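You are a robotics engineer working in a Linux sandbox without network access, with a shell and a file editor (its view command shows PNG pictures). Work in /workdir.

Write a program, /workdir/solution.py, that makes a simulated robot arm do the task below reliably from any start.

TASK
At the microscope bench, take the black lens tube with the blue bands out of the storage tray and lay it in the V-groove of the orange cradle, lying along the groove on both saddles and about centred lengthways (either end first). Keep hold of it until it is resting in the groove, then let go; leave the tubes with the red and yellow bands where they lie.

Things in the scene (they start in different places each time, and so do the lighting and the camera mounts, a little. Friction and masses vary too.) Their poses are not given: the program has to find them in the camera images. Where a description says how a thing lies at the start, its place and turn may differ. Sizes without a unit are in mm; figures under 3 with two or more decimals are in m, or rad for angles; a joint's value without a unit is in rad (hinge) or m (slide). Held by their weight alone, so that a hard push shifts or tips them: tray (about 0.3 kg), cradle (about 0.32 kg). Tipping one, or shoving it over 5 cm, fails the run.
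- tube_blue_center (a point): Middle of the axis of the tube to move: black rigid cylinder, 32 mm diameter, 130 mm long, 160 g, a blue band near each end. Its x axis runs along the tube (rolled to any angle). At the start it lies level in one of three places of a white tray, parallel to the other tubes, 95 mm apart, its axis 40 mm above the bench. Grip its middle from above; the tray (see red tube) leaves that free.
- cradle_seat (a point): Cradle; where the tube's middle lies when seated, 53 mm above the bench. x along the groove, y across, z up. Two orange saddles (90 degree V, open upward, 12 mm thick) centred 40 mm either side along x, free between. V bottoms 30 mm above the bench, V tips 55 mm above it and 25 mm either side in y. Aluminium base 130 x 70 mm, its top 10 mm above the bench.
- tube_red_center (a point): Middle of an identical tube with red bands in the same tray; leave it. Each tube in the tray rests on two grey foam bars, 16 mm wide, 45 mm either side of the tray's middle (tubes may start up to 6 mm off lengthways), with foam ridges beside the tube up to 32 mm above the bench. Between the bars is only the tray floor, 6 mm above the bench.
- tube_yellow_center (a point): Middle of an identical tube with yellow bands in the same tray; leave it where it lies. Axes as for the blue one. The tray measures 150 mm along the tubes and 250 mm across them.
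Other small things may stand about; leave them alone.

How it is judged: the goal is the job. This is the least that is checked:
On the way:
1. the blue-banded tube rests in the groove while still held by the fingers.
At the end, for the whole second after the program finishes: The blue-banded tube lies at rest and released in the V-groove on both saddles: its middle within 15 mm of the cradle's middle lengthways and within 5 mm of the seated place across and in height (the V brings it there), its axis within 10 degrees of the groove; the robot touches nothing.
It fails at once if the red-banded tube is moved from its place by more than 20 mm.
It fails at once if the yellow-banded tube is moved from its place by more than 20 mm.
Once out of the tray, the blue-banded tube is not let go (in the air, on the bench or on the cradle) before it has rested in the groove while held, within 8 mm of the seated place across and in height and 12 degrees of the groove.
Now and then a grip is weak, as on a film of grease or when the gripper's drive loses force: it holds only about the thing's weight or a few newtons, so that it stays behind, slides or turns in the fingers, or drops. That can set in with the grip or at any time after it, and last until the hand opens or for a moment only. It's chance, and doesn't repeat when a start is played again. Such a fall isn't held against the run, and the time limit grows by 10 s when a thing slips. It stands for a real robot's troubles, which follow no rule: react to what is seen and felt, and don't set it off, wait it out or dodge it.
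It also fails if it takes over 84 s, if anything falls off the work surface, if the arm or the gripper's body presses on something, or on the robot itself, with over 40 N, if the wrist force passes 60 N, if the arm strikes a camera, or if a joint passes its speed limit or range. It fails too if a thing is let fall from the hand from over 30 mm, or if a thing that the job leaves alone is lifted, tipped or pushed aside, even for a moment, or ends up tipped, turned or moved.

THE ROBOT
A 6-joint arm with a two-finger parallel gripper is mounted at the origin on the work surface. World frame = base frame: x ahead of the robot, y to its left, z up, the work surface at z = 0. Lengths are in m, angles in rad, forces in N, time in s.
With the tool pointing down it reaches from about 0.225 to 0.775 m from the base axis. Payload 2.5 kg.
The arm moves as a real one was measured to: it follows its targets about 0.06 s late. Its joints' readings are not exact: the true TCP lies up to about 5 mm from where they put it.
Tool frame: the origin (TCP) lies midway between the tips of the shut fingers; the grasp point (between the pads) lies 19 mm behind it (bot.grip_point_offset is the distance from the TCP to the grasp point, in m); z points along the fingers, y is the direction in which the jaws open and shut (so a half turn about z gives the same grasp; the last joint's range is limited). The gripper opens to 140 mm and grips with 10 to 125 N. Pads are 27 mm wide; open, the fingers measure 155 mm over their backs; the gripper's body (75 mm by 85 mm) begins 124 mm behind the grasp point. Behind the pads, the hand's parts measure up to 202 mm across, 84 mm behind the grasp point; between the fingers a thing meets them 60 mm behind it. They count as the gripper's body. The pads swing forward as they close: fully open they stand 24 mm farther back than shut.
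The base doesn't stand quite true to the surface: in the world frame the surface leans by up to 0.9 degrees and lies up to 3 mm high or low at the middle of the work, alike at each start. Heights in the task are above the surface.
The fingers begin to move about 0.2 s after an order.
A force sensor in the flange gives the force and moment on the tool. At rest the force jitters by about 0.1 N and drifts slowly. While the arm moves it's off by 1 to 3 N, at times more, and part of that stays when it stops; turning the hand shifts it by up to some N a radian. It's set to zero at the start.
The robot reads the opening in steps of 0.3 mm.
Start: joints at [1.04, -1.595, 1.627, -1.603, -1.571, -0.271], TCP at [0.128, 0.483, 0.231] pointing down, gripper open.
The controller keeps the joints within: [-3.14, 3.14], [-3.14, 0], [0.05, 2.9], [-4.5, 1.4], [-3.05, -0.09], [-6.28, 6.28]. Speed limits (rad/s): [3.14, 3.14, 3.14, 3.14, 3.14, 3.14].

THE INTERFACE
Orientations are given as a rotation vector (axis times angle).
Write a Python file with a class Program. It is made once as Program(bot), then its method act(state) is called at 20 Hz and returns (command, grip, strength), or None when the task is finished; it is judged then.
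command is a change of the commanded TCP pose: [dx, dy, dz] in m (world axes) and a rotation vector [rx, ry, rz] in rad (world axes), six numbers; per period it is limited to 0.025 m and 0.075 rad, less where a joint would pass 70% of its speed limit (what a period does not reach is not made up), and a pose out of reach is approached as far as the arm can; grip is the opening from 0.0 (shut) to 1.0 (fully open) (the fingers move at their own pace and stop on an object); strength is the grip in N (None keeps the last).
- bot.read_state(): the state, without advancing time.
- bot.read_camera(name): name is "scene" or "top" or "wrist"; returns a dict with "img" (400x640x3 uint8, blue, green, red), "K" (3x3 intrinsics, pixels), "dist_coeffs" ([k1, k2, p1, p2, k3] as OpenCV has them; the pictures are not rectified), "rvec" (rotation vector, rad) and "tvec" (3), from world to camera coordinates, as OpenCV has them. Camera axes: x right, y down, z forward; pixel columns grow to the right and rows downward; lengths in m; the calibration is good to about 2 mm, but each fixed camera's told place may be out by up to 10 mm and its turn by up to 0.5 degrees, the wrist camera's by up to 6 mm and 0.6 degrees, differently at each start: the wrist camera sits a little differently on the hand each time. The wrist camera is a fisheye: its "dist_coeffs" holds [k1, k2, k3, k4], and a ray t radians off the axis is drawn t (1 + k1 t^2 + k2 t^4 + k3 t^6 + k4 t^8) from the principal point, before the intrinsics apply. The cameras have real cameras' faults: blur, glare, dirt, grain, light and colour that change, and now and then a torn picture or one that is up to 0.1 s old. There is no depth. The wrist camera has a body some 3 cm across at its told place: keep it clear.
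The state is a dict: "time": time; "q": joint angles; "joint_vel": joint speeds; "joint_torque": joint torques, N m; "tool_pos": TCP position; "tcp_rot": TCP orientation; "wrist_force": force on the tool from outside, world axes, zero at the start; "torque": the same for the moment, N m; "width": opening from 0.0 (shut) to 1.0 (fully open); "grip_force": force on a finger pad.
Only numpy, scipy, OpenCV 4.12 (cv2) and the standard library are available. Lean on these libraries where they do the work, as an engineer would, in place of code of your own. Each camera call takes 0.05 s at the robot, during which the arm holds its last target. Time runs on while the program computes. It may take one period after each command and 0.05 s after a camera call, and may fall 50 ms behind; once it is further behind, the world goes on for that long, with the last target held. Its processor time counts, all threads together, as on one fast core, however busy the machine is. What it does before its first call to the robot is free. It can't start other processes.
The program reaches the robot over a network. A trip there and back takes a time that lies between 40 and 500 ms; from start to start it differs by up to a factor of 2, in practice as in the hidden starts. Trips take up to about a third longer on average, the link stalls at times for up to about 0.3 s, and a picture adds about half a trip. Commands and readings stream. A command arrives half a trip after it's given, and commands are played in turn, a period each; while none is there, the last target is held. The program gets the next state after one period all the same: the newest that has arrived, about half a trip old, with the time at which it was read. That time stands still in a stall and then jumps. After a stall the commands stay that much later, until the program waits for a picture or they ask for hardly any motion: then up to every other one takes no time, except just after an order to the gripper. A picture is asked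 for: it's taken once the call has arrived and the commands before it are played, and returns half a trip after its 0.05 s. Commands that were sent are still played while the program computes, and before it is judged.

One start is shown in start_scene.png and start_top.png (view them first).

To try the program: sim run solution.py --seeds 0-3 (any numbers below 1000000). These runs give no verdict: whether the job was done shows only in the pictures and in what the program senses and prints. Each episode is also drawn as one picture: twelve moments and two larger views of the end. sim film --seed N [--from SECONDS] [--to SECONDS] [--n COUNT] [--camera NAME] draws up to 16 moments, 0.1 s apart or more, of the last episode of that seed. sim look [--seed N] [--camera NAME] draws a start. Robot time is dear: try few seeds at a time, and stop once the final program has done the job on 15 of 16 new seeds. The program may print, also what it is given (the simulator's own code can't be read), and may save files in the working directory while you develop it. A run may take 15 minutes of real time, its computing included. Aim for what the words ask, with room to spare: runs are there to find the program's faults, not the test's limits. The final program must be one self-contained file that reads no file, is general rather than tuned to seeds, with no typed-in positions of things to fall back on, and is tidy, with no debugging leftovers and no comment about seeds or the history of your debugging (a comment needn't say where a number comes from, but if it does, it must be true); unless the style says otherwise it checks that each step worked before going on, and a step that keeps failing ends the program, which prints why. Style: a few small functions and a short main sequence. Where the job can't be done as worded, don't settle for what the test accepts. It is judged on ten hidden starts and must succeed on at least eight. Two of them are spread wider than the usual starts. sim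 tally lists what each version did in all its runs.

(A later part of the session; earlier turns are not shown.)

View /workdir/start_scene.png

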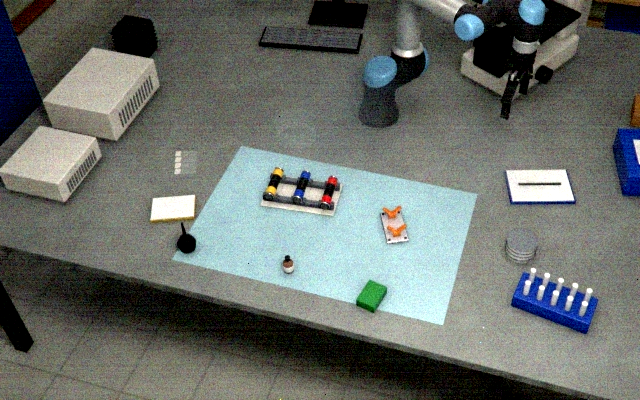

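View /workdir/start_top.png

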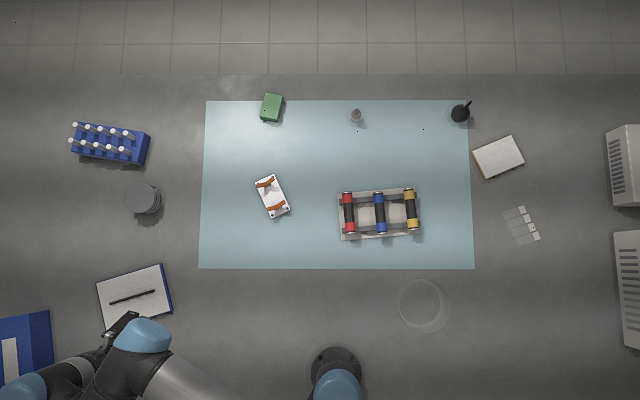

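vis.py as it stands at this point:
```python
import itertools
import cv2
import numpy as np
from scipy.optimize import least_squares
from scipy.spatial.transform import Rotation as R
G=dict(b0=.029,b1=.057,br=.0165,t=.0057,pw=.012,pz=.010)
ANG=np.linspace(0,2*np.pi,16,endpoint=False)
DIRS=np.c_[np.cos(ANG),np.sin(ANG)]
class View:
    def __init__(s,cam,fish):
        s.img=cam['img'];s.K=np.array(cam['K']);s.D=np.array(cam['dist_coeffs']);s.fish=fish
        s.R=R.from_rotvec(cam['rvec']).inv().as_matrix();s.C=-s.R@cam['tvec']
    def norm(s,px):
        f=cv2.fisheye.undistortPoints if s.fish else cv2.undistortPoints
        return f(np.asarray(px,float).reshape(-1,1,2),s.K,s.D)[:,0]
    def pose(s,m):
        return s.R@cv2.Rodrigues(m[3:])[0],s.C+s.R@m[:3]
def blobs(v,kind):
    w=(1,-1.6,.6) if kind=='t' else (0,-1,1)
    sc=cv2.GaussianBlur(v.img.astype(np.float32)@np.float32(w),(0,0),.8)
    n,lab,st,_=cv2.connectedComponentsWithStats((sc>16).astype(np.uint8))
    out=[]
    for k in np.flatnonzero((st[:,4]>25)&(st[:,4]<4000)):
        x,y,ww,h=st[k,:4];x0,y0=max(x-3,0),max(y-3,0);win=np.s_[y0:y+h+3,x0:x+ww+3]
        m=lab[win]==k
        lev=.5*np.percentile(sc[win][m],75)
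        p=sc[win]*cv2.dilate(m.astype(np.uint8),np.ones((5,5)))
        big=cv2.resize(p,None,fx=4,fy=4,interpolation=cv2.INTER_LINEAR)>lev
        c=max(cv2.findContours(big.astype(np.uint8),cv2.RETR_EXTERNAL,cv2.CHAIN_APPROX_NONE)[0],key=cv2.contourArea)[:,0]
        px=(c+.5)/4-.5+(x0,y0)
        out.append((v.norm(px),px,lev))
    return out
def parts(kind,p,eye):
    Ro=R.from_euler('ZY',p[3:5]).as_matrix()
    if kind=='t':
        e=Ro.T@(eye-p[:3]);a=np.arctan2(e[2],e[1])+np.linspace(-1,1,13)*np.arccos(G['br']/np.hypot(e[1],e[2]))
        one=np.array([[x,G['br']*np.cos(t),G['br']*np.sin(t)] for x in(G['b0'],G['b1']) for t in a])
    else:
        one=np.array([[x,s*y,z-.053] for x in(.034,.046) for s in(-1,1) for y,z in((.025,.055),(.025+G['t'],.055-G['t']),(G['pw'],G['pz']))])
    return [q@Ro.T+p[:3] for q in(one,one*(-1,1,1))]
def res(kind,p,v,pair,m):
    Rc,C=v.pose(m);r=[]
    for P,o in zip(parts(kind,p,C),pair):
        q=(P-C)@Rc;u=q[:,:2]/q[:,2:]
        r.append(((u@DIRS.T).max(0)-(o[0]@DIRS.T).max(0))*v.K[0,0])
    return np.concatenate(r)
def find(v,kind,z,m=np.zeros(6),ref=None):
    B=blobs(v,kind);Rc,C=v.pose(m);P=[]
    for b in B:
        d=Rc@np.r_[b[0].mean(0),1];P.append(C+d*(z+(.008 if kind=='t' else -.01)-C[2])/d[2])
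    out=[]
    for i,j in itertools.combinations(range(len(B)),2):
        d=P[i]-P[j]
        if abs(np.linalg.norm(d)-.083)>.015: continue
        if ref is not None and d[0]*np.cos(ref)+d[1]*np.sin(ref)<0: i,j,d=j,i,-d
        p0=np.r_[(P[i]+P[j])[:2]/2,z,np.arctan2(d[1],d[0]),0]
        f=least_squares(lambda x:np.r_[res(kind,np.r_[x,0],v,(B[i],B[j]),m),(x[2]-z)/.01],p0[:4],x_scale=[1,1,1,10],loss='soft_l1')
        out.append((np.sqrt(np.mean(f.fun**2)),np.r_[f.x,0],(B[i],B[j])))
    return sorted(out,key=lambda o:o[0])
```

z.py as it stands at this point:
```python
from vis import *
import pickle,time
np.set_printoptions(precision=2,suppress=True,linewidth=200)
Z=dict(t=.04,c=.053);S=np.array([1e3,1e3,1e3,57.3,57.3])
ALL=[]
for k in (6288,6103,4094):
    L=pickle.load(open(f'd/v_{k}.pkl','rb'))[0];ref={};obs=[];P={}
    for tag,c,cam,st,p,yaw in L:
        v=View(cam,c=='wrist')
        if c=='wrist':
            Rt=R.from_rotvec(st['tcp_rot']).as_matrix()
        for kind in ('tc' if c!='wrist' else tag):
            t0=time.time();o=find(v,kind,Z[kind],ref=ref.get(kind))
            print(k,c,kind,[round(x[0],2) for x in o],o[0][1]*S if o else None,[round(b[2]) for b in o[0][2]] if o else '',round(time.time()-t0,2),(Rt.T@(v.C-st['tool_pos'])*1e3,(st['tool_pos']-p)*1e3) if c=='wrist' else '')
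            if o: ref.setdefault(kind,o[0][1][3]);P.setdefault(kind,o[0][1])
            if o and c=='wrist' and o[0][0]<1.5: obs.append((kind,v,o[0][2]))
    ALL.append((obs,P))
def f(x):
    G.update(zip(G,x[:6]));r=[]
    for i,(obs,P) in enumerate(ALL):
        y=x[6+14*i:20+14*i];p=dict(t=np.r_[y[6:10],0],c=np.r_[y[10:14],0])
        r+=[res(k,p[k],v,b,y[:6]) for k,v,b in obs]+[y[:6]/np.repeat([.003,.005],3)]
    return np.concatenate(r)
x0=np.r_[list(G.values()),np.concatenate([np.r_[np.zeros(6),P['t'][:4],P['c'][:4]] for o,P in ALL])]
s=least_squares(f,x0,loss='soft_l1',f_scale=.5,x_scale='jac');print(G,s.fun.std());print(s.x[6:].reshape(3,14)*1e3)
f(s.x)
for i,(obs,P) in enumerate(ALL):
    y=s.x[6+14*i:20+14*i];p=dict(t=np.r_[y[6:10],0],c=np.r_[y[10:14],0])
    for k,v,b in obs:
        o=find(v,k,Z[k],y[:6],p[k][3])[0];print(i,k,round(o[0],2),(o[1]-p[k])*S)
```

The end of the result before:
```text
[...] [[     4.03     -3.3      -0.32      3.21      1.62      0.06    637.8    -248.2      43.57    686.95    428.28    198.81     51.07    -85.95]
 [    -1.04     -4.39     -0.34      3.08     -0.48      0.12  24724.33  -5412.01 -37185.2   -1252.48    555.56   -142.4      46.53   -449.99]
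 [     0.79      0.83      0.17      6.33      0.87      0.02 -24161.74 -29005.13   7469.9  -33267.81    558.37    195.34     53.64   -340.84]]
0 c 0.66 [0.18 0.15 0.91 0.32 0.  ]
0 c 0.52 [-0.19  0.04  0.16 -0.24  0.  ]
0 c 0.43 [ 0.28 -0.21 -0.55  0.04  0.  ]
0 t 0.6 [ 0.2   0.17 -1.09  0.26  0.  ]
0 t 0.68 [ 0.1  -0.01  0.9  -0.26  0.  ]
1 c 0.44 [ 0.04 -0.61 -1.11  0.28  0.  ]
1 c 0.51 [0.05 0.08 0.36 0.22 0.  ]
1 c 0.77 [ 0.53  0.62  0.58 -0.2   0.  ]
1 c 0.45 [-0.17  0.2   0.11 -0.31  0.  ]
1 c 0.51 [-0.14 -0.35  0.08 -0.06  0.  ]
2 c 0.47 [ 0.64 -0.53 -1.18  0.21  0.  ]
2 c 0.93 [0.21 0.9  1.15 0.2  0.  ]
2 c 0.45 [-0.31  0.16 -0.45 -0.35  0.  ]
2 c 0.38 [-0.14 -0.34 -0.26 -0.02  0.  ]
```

```bash
cd /workdir; python3 - <<'E'
s=open('vis.py').read()
s=s.replace("""    w=(1,-1.6,.6) if kind=='t' else (0,-1,1)
    sc=cv2.GaussianBlur(v.img.astype(np.float32)@np.float32(w),(0,0),.8)
""","""    b,g,r=cv2.split(cv2.GaussianBlur(v.img.astype(np.float32),(0,0),.7))
    sc=b-g-.6*abs(g-r) if kind=='t' else r-g
""").replace("b0=.029,b1=.057,br=.0165,t=.0057,pw=.012,pz=.010","b0=.030,b1=.056,br=.016,t=.004,pw=.010,pz=.012")
open('vis.py','w').write(s)
s=open('z.py').read()
s=s.replace("o[0][0]<1.5","o[0][0]<2").replace("[round(x[0],2) for x in o]","np.array([x[0] for x in o])").replace(",(Rt.T@(v.C-st['tool_pos'])*1e3,(st['tool_pos']-p)*1e3) if c=='wrist' else ''","")
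s+="""
for kind in 'tc':
  for j in (0,1):
    rr=[]
    for i,(obs,P) in enumerate(ALL):
        y=s.x[6+14*i:20+14*i];p=dict(t=np.r_[y[6:10],0],c=np.r_[y[10:14],0])
        for k,v,b in obs:
            if k==kind:
                r=res(k,p[k],v,b,y[:6]).reshape(2,-1)
                if b[0][1][:,1].mean()>b[1][1][:,1].mean(): r=r[::-1]
                rr.append(r[j])
    print(kind,j,np.median(rr,0))
"""
open('z.py','w').write(s)
E
python3 z.py
```

```text
6288 top t [ 0.65 20.17] [ 632.32 -227.6    31.13   39.32    0.  ] [27, 27] 0.08
6288 top c [0.5 2.7] [419.64 217.47  44.17  -5.57   0.  ] [26, 28] 0.01
6288 wrist c [0.9  7.93] [424.06 203.96  51.52  -4.63   0.  ] [36, 32] 0.02
6288 wrist c [1.41 9.74] [423.74 204.86  49.73  -5.84   0.  ] [35, 31] 0.03
6288 wrist c [9.47] [422.89 195.71  49.24  -3.87   0.  ] [37, 39] 0.01
6288 wrist c [0.43 8.4 ] [432.41 193.89  51.76  -5.16   0.  ] [40, 42] 0.02
6288 wrist c [0.47 5.56] [433.13 193.5   50.58  -4.81   0.  ] [39, 39] 0.02
6288 wrist t [0.94] [ 645.99 -249.05   31.81   39.24    0.  ] [33, 30] 0.01
6288 wrist t [1.05 7.28] [ 645.84 -248.76   32.55   39.33    0.  ] [33, 31] 0.02
6288 wrist t [2.13] [ 644.31 -263.91   -0.     39.2     0.  ] [31, 28] 0.01
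6288 wrist t [1.12] [ 630.58 -248.33   33.32   39.61    0.  ] [30, 30] 0.02
6288 wrist t [ 0.97  5.08 10.78] [ 630.61 -248.75   32.67   39.26    0.  ] [29, 30] 0.03
6288 wrist t [1.36] [ 631.1  -247.89   33.96   39.37    0.  ] [30, 29] 0.01
6288 top t [18.77] [613.86 585.41 306.53  17.33   0.  ] [17, 25] 0.04
6288 top c [0.53 2.85] [419.79 217.96  43.16  -5.31   0.  ] [34, 34] 0.01
6288 scene t [2.3] [ 636.4  -240.84   21.54   34.74    0.  ] [33, 19] 0.02
6288 scene c [1.21 4.23] [407.77 202.34  17.36  -6.16   0.  ] [31, 34] 0.02
6103 top t [ 0.92  3.65 16.21] [614.17 189.73  29.06 -16.74   0.  ] [17, 18] 0.04
6103 top c [0.28 2.86 2.87] [ 567.07 -136.12   51.12  -25.88    0.  ] [22, 24] 0.02
6103 wrist c [0.42 6.85] [ 561.39 -144.38   46.11  -25.45    0.  ] [33, 35] 0.02
6103 wrist c [ 0.33  8.55 13.3  16.53] [ 561.23 -143.7    47.28  -25.5     0.  ] [34, 33] 0.04
6103 wrist c [ 0.79 10.66] [ 554.77 -147.3    47.65  -25.89    0.  ] [32, 30] 0.05
6103 wrist c [ 0.7 12.5] [ 549.65 -140.82   47.    -25.89    0.  ] [34, 32] 0.02
6103 wrist c [0.74] [ 549.57 -141.4    46.61  -25.79    0.  ] [32, 33] 0.01
6103 wrist t [1.36] [594.01 182.09  30.41 -17.72   0.  ] [24, 27] 0.01
6103 wrist t [1.62] [593.96 182.68  31.28 -17.71   0.  ] [26, 29] 0.01
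6103 wrist t [1.59] [600.16 174.18  30.93 -17.54   0.  ] [30, 29] 0.01
6103 wrist t [1.54] [609.67 179.58  31.01 -17.72   0.  ] [29, 28] 0.01
6103 wrist t [1.42] [610.2  179.72  29.53 -17.66   0.  ] [28, 26] 0.02
6103 wrist t [2.09] [609.72 179.85  31.39 -18.02   0.  ] [30, 29] 0.02
6103 top t [ 2.18 20.34] [ 774.23  753.78    3.68 -103.09    0.  ] [14, 15] 0.04
6103 top c [0.25] [ 567.1  -136.19   51.89  -25.81    0.  ] [20, 22] 0.01
6103 scene t [1.56] [595.41 201.09  32.28 -12.67   0.  ] [39, 37] 0.01
6103 scene c [0.92 3.47] [ 558.65 -117.98   40.93  -26.84    0.  ] [35, 31] 0.02
4094 top t [ 0.66  1.95 19.06] [ 409.87 -263.31   33.6    -5.75    0.  ] [17, 17] 0.04
4094 top c [0.48 2.84 2.85 3.41 3.52] [559.   194.4   46.81 -19.76   0.  ] [26, 25] 0.02
4094 wrist c [0.76 6.33 6.87 7.76 8.5 ] [560.24 193.22  52.   -19.33   0.  ] [38, 40] 0.04
4094 wrist c [ 1.2   7.9   8.49 13.41] [560.22 194.19  52.15 -19.41   0.  ] [38, 40] 0.04
4094 wrist c [0.97] [557.1  195.4   54.56 -19.37   0.  ] [37, 41] 0.01
4094 wrist c [ 0.55  7.3   8.07  9.4   9.5  12.68] [557.05 196.95  53.4  -19.86   0.  ] [40, 38] 0.06
4094 wrist c [0.51 6.09 6.64 7.94 8.12] [557.   196.61  53.31 -19.5    0.  ] [39, 39] 0.04
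4094 wrist t [1.41] [ 400.82 -256.44   33.68   -6.19    0.  ] [31, 31] 0.01
4094 wrist t [1.61] [ 400.92 -256.27   34.07   -6.18    0.  ] [31, 32] 0.01
4094 wrist t [1.57] [ 403.05 -260.64   34.25   -5.72    0.  ] [31, 32] 0.01
4094 wrist t [1.45] [ 408.85 -259.59   32.93   -6.31    0.  ] [29, 30] 0.01
4094 wrist t [1.14] [ 408.25 -260.42   33.73   -6.11    0.  ] [28, 30] 0.01
4094 wrist t [1.67] [ 408.67 -259.13   34.36   -6.4     0.  ] [29, 30] 0.02
4094 top t [18.31] [721.83 733.72  42.57  36.98   0.  ] [13, 14] 0.02
4094 top c [0.45 2.84 2.96 3.47 3.54] [558.76 194.13  47.87 -19.76   0.  ] [26, 25] 0.02
4094 scene t [1.9] [ 407.3  -268.25   31.86    4.53    0.  ] [44, 23] 0.02
4094 scene c [3.01] [392.34 -82.67   9.22 -15.21   0.  ] [76, 77] 0.01
{'b0': np.float64(0.03114673104876376), 'b1': np.float64(0.05481171232569353), 'br': np.float64(0.014283449722197361), 't': np.float64(0.0035931857744221844), 'pw': np.float64(0.009095827076756519), 'pz': np.float64(0.018970357918346867)} 0.6767474926975551
[[   4.75   -2.32   -0.3     5.06   -0.06   -0.27  637.95 -248.04   40.73  687.61  428.21  199.13   52.29  -88.17]
 [  -0.35   -4.07   -0.33    4.41   -2.58   -0.3   602.14  181.42   40.48 -311.88  555.58 -142.41   46.24 -449.81]
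 [  -0.6     0.13    0.03    5.15    4.95    0.65  404.89 -257.89   43.73 -104.57  558.5   195.49   52.95 -340.15]]
0 c 0.62 [-0.05 -0.24 -0.06  0.4   0.  ]
0 c 0.95 [-0.68  0.69 -1.88 -0.78  0.  ]
0 c 0.6 [ 0.25 -0.06 -0.72 -0.14  0.  ]
0 c 0.44 [ 0.64 -0.43 -1.76  0.17  0.  ]
0 t 0.38 [-0.22 -0.31  0.68  0.13  0.  ]
0 t 0.56 [-0.29  0.28  0.35  0.38  0.  ]
0 t 0.43 [ 0.18  0.29  1.19 -0.    0.  ]
0 t 0.41 [ 0.33 -0.15  1.56 -0.25  0.  ]
0 t 0.52 [ 0.52  0.6   1.39 -0.16  0.  ]
1 c 0.48 [-0.22 -0.49 -0.31  0.26  0.  ]
1 c 0.57 [-0.05  0.2   0.69  0.22  0.  ]
1 c 0.72 [ 0.64  0.72  0.99 -0.13  0.  ]
1 c 0.44 [-0.02  0.1   0.54 -0.31  0.  ]
1 c 0.44 [ 0.07 -0.43  0.58 -0.08  0.  ]
1 t 0.53 [-0.2  -0.38  0.01 -0.18  0.  ]
1 t 0.65 [-0.34  0.16 -0.2  -0.11  0.  ]
1 t 0.98 [-0.32  0.39 -2.21 -0.03  0.  ]
1 t 0.6 [ 0.33 -0.21 -0.63  0.28  0.  ]
1 t 0.54 [ 0.62 -0.24 -1.15  0.13  0.  ]
2 c 0.44 [ 0.15 -0.53 -0.28  0.13  0.  ]
2 c 0.72 [0.26 0.15 0.03 0.08 0.  ]
2 c 0.91 [0.03 1.15 1.8  0.1  0.  ]
2 c 0.47 [ 0.03  0.01  0.36 -0.39  0.  ]
2 c 0.37 [ 0.09 -0.63  0.46 -0.06  0.  ]
2 t 0.51 [-0.34 -0.4   0.18 -0.09  0.  ]
2 t 0.55 [-0.35  0.01 -0.31 -0.16  0.  ]
2 t 0.74 [-0.11  0.68 -1.56  0.49  0.  ]
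2 t 0.53 [ 0.71 -0.13 -1.77 -0.05  0.  ]
2 t 0.46 [ 0.   -0.61 -0.04  0.19  0.  ]
2 t 0.63 [ 0.69  0.18 -1.23 -0.08  0.  ]
t 0 [-0.71  0.26  0.25 -0.19 -0.77 -0.26  0.08  0.07 -0.8  -0.02  0.14 -0.11 -0.89 -0.06  0.15 -0.1 ]
t 1 [-0.64  0.3   0.46  0.09 -0.17 -0.03  0.26  0.06 -0.61  0.29  0.57  0.42 -0.14  0.15  0.2   0.01]
c 0 [-0.71 -0.06  0.41  0.42  0.15  0.46  0.64  0.17 -0.7   0.01  0.38  0.35  0.2   0.53  0.3  -0.16]
c 1 [-0.61 -0.11  0.18 -0.04  0.16 -0.1   0.06 -0.21 -0.69  0.13  0.51 -0.15 -0.54 -0.23  0.41  0.1 ]
```

```bash
cd /workdir; python3 - <<'E'
s=open('vis.py').read()
s=s.replace("np.arccos(G['br']/np.hypot(e[1],e[2]))","G['br']*70").replace("G['br']*np.cos(t),G['br']*np.sin(t)",".0163*np.cos(t),.0163*np.sin(t)")
s=s.replace("ANG=np.linspace(0,2*np.pi,16,endpoint=False)","ANG=np.linspace(0,2*np.pi,16,endpoint=False)")
open('vis.py','w').write(s)
E
python3 z.py | tail -40 | grep -v '^[012] '
cat > solution.py <<'E'
"""Move the blue-banded lens tube from its tray into the V-groove of the orange cradle.

Both things are found by fitting a model to their coloured parts (two blue bands, two orange
saddles): roughly with a fixed camera, then closely with the wrist camera, whose mount is
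calibrated from two looks at the cradle half a turn apart. The tube is lowered until the
groove is felt, and let go only once it is seen to lie there. A lost tube is fetched again.

A pose is [x, y, z, yaw, pitch]; its x axis runs along the tube or the groove.
"""
import itertools
from collections import deque, namedtuple

import cv2
import numpy as np
from scipy.optimize import least_squares
from scipy.spatial.transform import Rotation

PERIOD = 0.05
FULL_OPENING = 0.140
REACH = (0.20, 0.79)
TUBE_RADIUS = 0.016
HEIGHT = {"tube": 0.040, "cradle": 0.053}   # of the tube's axis in the tray and in the groove

LOOK_HEIGHT = 0.125      # of the TCP for wrist pictures
CARRY_HEIGHT = 0.115     # of the tube's axis
TIP_CLEARANCE = 0.008    # least height of the fingertips over the bench
WORK_OPENING = 0.056     # clears the tube and its neighbours
CARRY_GRIP = 45.0
SEATING_GRIP = 12.0      # lets the tube turn and give in the fingers as it meets the saddles
CONTACT_FORCE = 3.0
MAX_MISFIT = 1.5         # pixels, rms
TRIES = 4

ANGLES = np.linspace(0, 2 * np.pi, 16, endpoint=False)
DIRECTIONS = np.c_[np.cos(ANGLES), np.sin(ANGLES)]
SADDLE = np.array([[x, side * y, z - HEIGHT["cradle"]] for x in (0.034, 0.046) for side in (-1, 1)
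                   for y, z in ((0.025, 0.055), (0.0286, 0.0514), (0.009, 0.019))])
BAND_ENDS = (0.031, 0.055)
BAND_ARC = np.linspace(-1.07, 1.07, 13)     # the flanks beyond this show too little colour

Sighting = namedtuple("Sighting", "view outlines pose misfit")


class Failure(Exception):
    """A step did not work."""


# ---------------------------------------------------------------- geometry

def turn(pose):
    return Rotation.from_euler("ZY", pose[3:5])


def tool_turn(pose):
    return turn(pose) * Rotation.from_euler("x", np.pi)


def shifted(pose, along=0.0, across=0.0, up=0.0):
    return np.r_[pose[:3] + turn(pose).apply([along, across, up]), pose[3:]]


def level_at(pose, height):
    return np.r_[pose[:2], height, pose[3], 0.0]


def facing(pose, yaw):
    """The same pose of a thing with two like ends, described from the end nearer to yaw."""
    flips = round((yaw - pose[3]) / np.pi)
    return np.r_[pose[:3], pose[3] + flips * np.pi, pose[4] * (-1) ** flips]


def relative(pose, frame):
    """Along, across, up, yaw and pitch of a pose as seen from another."""
    pose = facing(pose, frame[3])
    return np.r_[turn(frame).inv().apply(pose[:3] - frame[:3]), pose[3:] - frame[3:]]


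# ---------------------------------------------------------------- vision

class View:
    """A picture and its camera."""

    def __init__(self, name, camera):
        self.img, self.K, self.dist = camera["img"], camera["K"], camera["dist_coeffs"]
        self.undistort = cv2.fisheye.undistortPoints if name == "wrist" else cv2.undistortPoints
        self.axes = Rotation.from_rotvec(camera["rvec"]).inv().as_matrix()
        self.eye = -self.axes @ camera["tvec"]

    def rays(self, pixels):
        return self.undistort(pixels.reshape(-1, 1, 2), self.K, self.dist)[:, 0]

    def placed(self, mount):
        """Axes and place of the camera, corrected by a shift and a turn in its own frame."""
        return self.axes @ cv2.Rodrigues(mount[3:])[0], self.eye + self.axes @ mount[:3]


def coloured_outlines(view, thing):
    """Outlines, as rays, of the patches that have the thing's colour."""
    blue, green, red = cv2.split(cv2.GaussianBlur(view.img.astype(np.float32), (0, 0), 0.7))
    score = blue - green - 0.6 * abs(green - red) if thing == "tube" else red - green
    _, labels, stats, _ = cv2.connectedComponentsWithStats(np.uint8(score > 16))
    outlines = []
    for label in np.flatnonzero((stats[:, 4] > 25) & (stats[:, 4] < 4000)):
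        x, y, w, h = stats[label, :4]
        left, top = max(x - 3, 0), max(y - 3, 0)
        window = np.s_[top:y + h + 3, left:x + w + 3]
        patch = labels[window] == label
        edge_level = 0.5 * np.percentile(score[window][patch], 75)
        nearby = score[window] * cv2.dilate(np.uint8(patch), np.ones((5, 5)))
        mask = np.uint8(cv2.resize(nearby, None, fx=4, fy=4) > edge_level)
        contours, _ = cv2.findContours(mask, cv2.RETR_EXTERNAL, cv2.CHAIN_APPROX_NONE)
        contour = max(contours, key=cv2.contourArea)[:, 0]
        outlines.append(view.rays((contour + 0.5) / 4 - 0.5 + (left, top)))
    return outlines


def coloured_parts(thing, pose, eye):
    """World points that span each of the thing's two coloured parts, as seen from eye."""
    axes = turn(pose).as_matrix()
    part = SADDLE
    if thing == "tube":
        _, across, up = (eye - pose[:3]) @ axes
        arc = np.arctan2(up, across) + BAND_ARC
        ring = TUBE_RADIUS * np.c_[0 * arc, np.cos(arc), np.sin(arc)]
        part = np.vstack([ring + (x, 0, 0) for x in BAND_ENDS])
    return [pose[:3] + (part * (end, 1, 1)) @ axes.T for end in (1, -1)]


def outline_errors(thing, pose, view, outlines, mount):
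    """Pixels by which the model's parts stand out beyond the two outlines, all round."""
    axes, eye = view.placed(mount)
    errors = []
    for part, outline in zip(coloured_parts(thing, pose, eye), outlines):
        points = (part - eye) @ axes
        rays = points[:, :2] / points[:, 2:]
        errors.append((rays @ DIRECTIONS.T).max(0) - (outline @ DIRECTIONS.T).max(0))
    return np.concatenate(errors) * view.K[0, 0]


def robust_fit(errors, start):
    return least_squares(errors, start, loss="soft_l1", f_scale=0.7, x_scale="jac",
                         ftol=1e-4, max_nfev=30).x


def rms(values):
    return float(np.sqrt(np.mean(np.square(values))))


def detect(view, thing, mount, height, yaw):
    """The pair of patches that looks most like the thing, or None."""
    axes, eye = view.placed(mount)
    patches = []
    for outline in coloured_outlines(view, thing):
        ray = axes @ np.r_[outline.mean(0), 1]
        place = eye + ray * (height - eye[2]) / ray[2]
        if REACH[0] - 0.05 < np.hypot(*place[:2]) < REACH[1] + 0.05:
            patches.append((outline, place))
    found = []
    for (first, a), (second, b) in itertools.permutations(patches, 2):
        span = a - b
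        if not 0.055 < np.linalg.norm(span) < 0.110 or span[:2] @ (np.cos(yaw), np.sin(yaw)) < 0:
            continue
        start = facing(np.r_[(a + b) / 2, np.arctan2(span[1], span[0]), 0], yaw)
        errors = lambda pose: outline_errors(thing, pose, view, (first, second), mount)
        pose = robust_fit(lambda p: np.r_[errors(p), (p[2] - height) / 0.01, p[4] / 0.03], start)
        found.append(Sighting(view, (first, second), pose, rms(errors(pose))))
    return min((s for s in found if s.misfit < MAX_MISFIT), key=lambda s: s.misfit, default=None)


def triangulate(thing, sightings, mount, calibrate=False):
    """Pose and camera mount that explain several wrist pictures, and the misfit left."""
    yaw = sightings[0].pose[3]

    def errors(pose, mount):
        return np.concatenate([
            outline_errors(thing, pose, s.view, s.outlines[::1 if np.cos(s.pose[3] - yaw) > 0 else -1], mount)
            for s in sightings])

    if calibrate:
        spread = np.repeat([0.003, 0.005], 3)
        x = robust_fit(lambda x: np.r_[errors(np.r_[x[:4], 0], x[4:]), x[4:] / spread],
                       np.r_[sightings[0].pose[:4], mount])
        pose, mount = np.r_[x[:4], 0], x[4:]
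    else:
        pose = robust_fit(lambda p: errors(p, mount), sightings[0].pose)
    return pose, mount, rms(errors(pose, mount))


# ---------------------------------------------------------------- the arm

class Arm:
    """Motions, as generators that yield one change of the commanded pose per period."""

    def __init__(self, bot):
        self.bot = bot
        self.opening, self.strength = FULL_OPENING, CARRY_GRIP
        self.forces = deque(maxlen=4)
        self.sense(bot.read_state())
        self.pose = self.measured_pose(0.0)

    def sense(self, state):
        self.state = state
        self.forces.append(state["wrist_force"])

    def measured_pose(self, near_yaw):
        yaw, pitch, _ = Rotation.from_rotvec(self.state["tcp_rot"]).as_euler("ZYX")
        return np.r_[self.state["tool_pos"], near_yaw + (yaw - near_yaw + np.pi) % (2 * np.pi) - np.pi, pitch]

    def force(self):
        return np.mean(self.forces, axis=0)

    def gap(self):
        return self.state["width"] * FULL_OPENING

    def holds_tube(self):
        return abs(self.gap() - 2 * TUBE_RADIUS) < 0.006

    def step(self, pose):
        change = np.r_[pose[:3] - self.pose[:3], (tool_turn(pose) * tool_turn(self.pose).inv()).as_rotvec()]
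        self.pose = pose
        return change

    def wait(self, seconds):
        for _ in range(round(seconds / PERIOD)):
            yield np.zeros(6)

    def move(self, goal, speed=0.35, spin=1.4):
        """A straight move with a smooth start and stop; speed and spin are its peaks."""
        start, way = self.pose, goal - self.pose
        seconds = np.pi / 2 * max(np.linalg.norm(way[:3]) / speed, np.linalg.norm(way[3:]) / spin, 0.3)
        for phase in np.linspace(0, np.pi, int(seconds / PERIOD) + 2)[1:]:
            yield self.step(start + way * (1 - np.cos(phase)) / 2)

    def settle(self):
        """Wait until the readings show the arm at rest on its target."""
        for _ in range(50):
            yield np.zeros(6)
            if (np.linalg.norm(self.state["tool_pos"] - self.pose[:3]) < 0.0005
                    and np.abs(self.state["joint_vel"]).max() < 0.02):
                return (yield from self.wait(0.2))
        raise Failure("the arm does not reach its target")

    def feel_down(self, depth, speed):
        """Go down by depth at most; True if stopped by a touch."""
        yield from self.settle()
        free = self.force()[2]
        for _ in range(round(depth / speed / PERIOD)):
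            yield self.step(self.pose - (0, 0, speed * PERIOD, 0, 0))
            if self.force()[2] - free > CONTACT_FORCE:
                return True
        return False

    def set_fingers(self, opening):
        """Order an opening and wait until the fingers are there or have stopped on something."""
        self.opening = opening
        before, gaps = self.gap(), deque(maxlen=5)
        for _ in range(50):
            yield np.zeros(6)
            gaps.append((self.state["time"], self.gap()))
            seconds, travel = np.ptp(gaps, axis=0)
            stopped = abs(self.gap() - before) > 0.003 and travel < 0.0005 and seconds > 0.15
            if stopped or abs(self.gap() - opening) < 0.002:
                return

    def look(self, camera):
        yield from self.wait(0.35)
        view = View(camera, self.bot.read_camera(camera))
        self.sense(self.bot.read_state())
        return view


# ---------------------------------------------------------------- the job

class Program:
    def __init__(self, bot):
        self.arm = Arm(bot)
        self.grasp_offset = bot.grip_point_offset
        self.parking = self.arm.pose
        self.mount = np.zeros(6)
        self.steps = self.main()

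    def act(self, state):
        self.arm.sense(state)
        try:
            return next(self.steps), self.arm.opening / FULL_OPENING, self.arm.strength
        except StopIteration:
            print("Done: the blue-banded tube lies in the groove.")
        except Failure as why:
            print(f"Giving up: {why}.")
        return None

    def main(self):
        seat = yield from self.search("cradle")
        tube = yield from self.search("tube")
        seat = yield from self.measure_cradle(seat)
        tube = yield from self.measure_tube(tube)
        yield from self.pick(tube)
        yield from self.carry(seat)
        yield from self.lay_down(seat)
        yield from self.release()
        seen = yield from self.sight("tube", seat[2])
        print("final", relative(seen.pose, seat))

    def search(self, thing):
        for camera in ("top", "top", "scene"):
            view = yield from self.arm.look(camera)
            seen = detect(view, thing, np.zeros(6), HEIGHT[thing], self.arm.pose[3])
            if seen:
                return seen.pose
        raise Failure(f"the {thing} is not to be seen")

    def sight(self, thing, height):
        for _ in range(3):
            view = yield from self.arm.look("wrist")
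            seen = detect(view, thing, self.mount, height, self.arm.pose[3])
            if seen:
                return seen
        raise Failure(f"the wrist camera does not see the {thing}")

    def measure_cradle(self, rough):
        above = level_at(facing(rough, self.arm.pose[3]), LOOK_HEIGHT)
        sightings = []
        for half_turns in (0, -np.sign(above[3])):
            yield from self.arm.move(above + (0, 0, 0, half_turns * np.pi, 0))
            sightings.append((yield from self.sight("cradle", HEIGHT["cradle"])))
        seat, self.mount, misfit = triangulate("cradle", sightings, self.mount, calibrate=True)
        print("seat", seat, self.mount, misfit)
        return seat

    def measure_tube(self, rough):
        above = level_at(facing(rough, self.arm.pose[3]), LOOK_HEIGHT)
        sightings = []
        for along in (-0.12, 0.0):
            yield from self.arm.move(shifted(above, along))
            sightings.append((yield from self.sight("tube", rough[2])))
        tube, _, misfit = triangulate("tube", sightings, self.mount)
        print("tube", tube, misfit)
        return tube

    def pick(self, tube):
        grasp = level_at(tube, tube[2] - self.grasp_offset)
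        self.arm.opening = WORK_OPENING
        yield from self.arm.move(level_at(grasp, LOOK_HEIGHT - 0.02))
        yield from self.arm.move(grasp, speed=0.12)
        yield from self.arm.set_fingers(0.0)
        print("gap", self.arm.gap(), self.arm.state["grip_force"])
        seen = yield from self.sight("tube", tube[2])
        print("inhand", relative(seen.pose, self.arm.pose), seen.misfit)
        yield from self.arm.move(level_at(grasp, CARRY_HEIGHT - self.grasp_offset), speed=0.12)

    def carry(self, seat):
        yield from self.arm.move(level_at(facing(seat, self.arm.pose[3]), self.arm.pose[2]), speed=0.2)
        seen = yield from self.sight("tube", CARRY_HEIGHT)
        print("inhand", relative(seen.pose, self.arm.pose), seen.misfit)

    def lay_down(self, seat):
        yield from self.arm.move(level_at(self.arm.pose, seat[2] - self.grasp_offset + 0.008), speed=0.1)
        self.arm.strength = SEATING_GRIP
        touched = yield from self.arm.feel_down(0.016, 0.003)
        yield from self.arm.wait(1.0)
        seen = yield from self.sight("tube", seat[2])
        print("touched", touched, "inhand", relative(seen.pose, self.arm.pose), "seat", relative(seen.pose, seat))

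    def release(self):
        yield from self.arm.set_fingers(WORK_OPENING)
        yield from self.arm.move(level_at(self.arm.pose, LOOK_HEIGHT), speed=0.15)
E
cat > hook.py <<'E'

import pickle as _pk
np.set_printoptions(precision=4,suppress=True,linewidth=200)
_P=Program
class _Bot:
    def __init__(s,b): s.b=b; s.grip_point_offset=b.grip_point_offset; s.pics=[]
    def read_state(s): return s.b.read_state()
    def read_camera(s,n):
        c=s.b.read_camera(n); s.pics.append((n,c,s.b.read_state())); return c
class Program(_P):
    def __init__(s,bot):
        s._b=_Bot(bot); s._tr=[]; super().__init__(s._b)
    def _dump(s):
        import zlib
        nm='d/r_%08x.pkl'%zlib.crc32(s._b.pics[0][1]['rvec'].tobytes()); print('log',nm)
        _pk.dump((s._b.pics,s._tr),open(nm,'wb'))
    def act(s,st):
        try: r=super().act(st)
        except BaseException: s._dump(); raise
        g=s.steps;names=[]
        while g is not None and g.gi_frame is not None: names.append(g.gi_code.co_name); g=g.gi_yieldfrom
        s._tr.append((dict(st),s.arm.pose.copy(),s.arm.opening,s.arm.strength,'/'.join(names[1:])))
        if r is None: s._dump()
        return r
E
cat solution.py hook.py > dev.py; sim run dev.py --seeds 1-2
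```

```text
{'b0': np.float64(0.030735862260719896), 'b1': np.float64(0.055119582149659514), 'br': np.float64(0.014843418487420795), 't': np.float64(0.003607875905852122), 'pw': np.float64(0.009082363876304568), 'pz': np.float64(0.01902517725004757)} 0.88163338836983
[[   5.07   -2.28   -0.3     5.34   -0.64   -0.4   638.26 -248.34   35.22  687.05  428.22  199.13   52.06  -88.72]
 [  -0.79   -4.53   -0.34    3.12   -1.17   -0.05  602.08  181.27   35.86 -311.83  555.57 -142.41   46.13 -449.72]
 [  -0.89   -0.12   -0.03    4.4     5.97    0.73  404.87 -257.99   39.1  -103.43  558.5   195.5    52.95 -340.08]]
t 0 [-0.65  0.48  0.57  0.14 -0.81  0.07  0.52  0.25 -0.65 -0.    0.37  0.12 -0.77  0.03  0.21  0.01]
t 1 [-0.5   0.66  0.65 -0.24 -0.81 -0.53  0.33  0.16 -0.62 -0.08  0.4   0.23 -0.48  0.29  0.09  0.01]
c 0 [-0.77 -0.11  0.39  0.43  0.19  0.49  0.66  0.23 -0.61  0.04  0.41  0.34  0.2   0.5   0.29 -0.15]
c 1 [-0.71 -0.13  0.12 -0.08  0.14 -0.1   0.09 -0.16 -0.65  0.21  0.55 -0.14 -0.54 -0.24  0.42  0.04]
seed 1: ran (33.93 s)
  peaks (forces smoothed over 0.04 s; joint_speed as a share of its limit): {'wrist_N': 22.27, 'joint_speed': 0.44}
  printed:
    seat [ 0.4282  0.1992  0.0526 -0.0874  0.    ] [ 0.0043 -0.0032 -0.0004  0.0025  0.0014 -0.    ] 0.6146838887689751
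    tube [ 0.6386 -0.2487  0.0369  3.8344 -0.0192] 0.7735782938242062
    gap 0.029592 45.48205748666078
    inhand [ 0.0014  0.      0.0232 -0.0213 -0.0564] 1.4090221011408581
    inhand [ 0.0018  0.0009  0.0216 -0.0415 -0.0539] 1.2610055323950524
    touched True inhand [ 0.0002  0.0008  0.0218 -0.0431 -0.0386] seat [-0.0002 -0.0008  0.0032 -0.0431  0.0386]
    final [ 0.0008 -0.      0.0025 -0.0077  0.0231]
    Done: the blue-banded tube lies in the groove.
    log d/r_99d5c445.pkl
seed 2: ran (25.37 s)
  peaks (forces smoothed over 0.04 s; joint_speed as a share of its limit): {'wrist_N': 3.34, 'joint_speed': 0.48}
  printed:
    seat [ 0.5555 -0.1424  0.047   2.6933  0.    ] [-0.0009 -0.0049 -0.0005  0.0014 -0.0011 -0.    ] 0.492861273539933
    tube [ 0.6021  0.1811  0.0376 -0.312  -0.0023] 0.544647853355726
    gap 0.029866000000000004 44.65970277786255
    inhand [ 0.0002  0.0022  0.0201 -0.0136 -0.014 ] 1.3600597681626603
    Giving up: the wrist camera does not see the tube.
    log d/r_000d8f44.pkl
seed 1 drawn, picture: /workdir/pics/film_6_1.png
seed 2 drawn, picture: /workdir/pics/film_6_2.png
2 run
```

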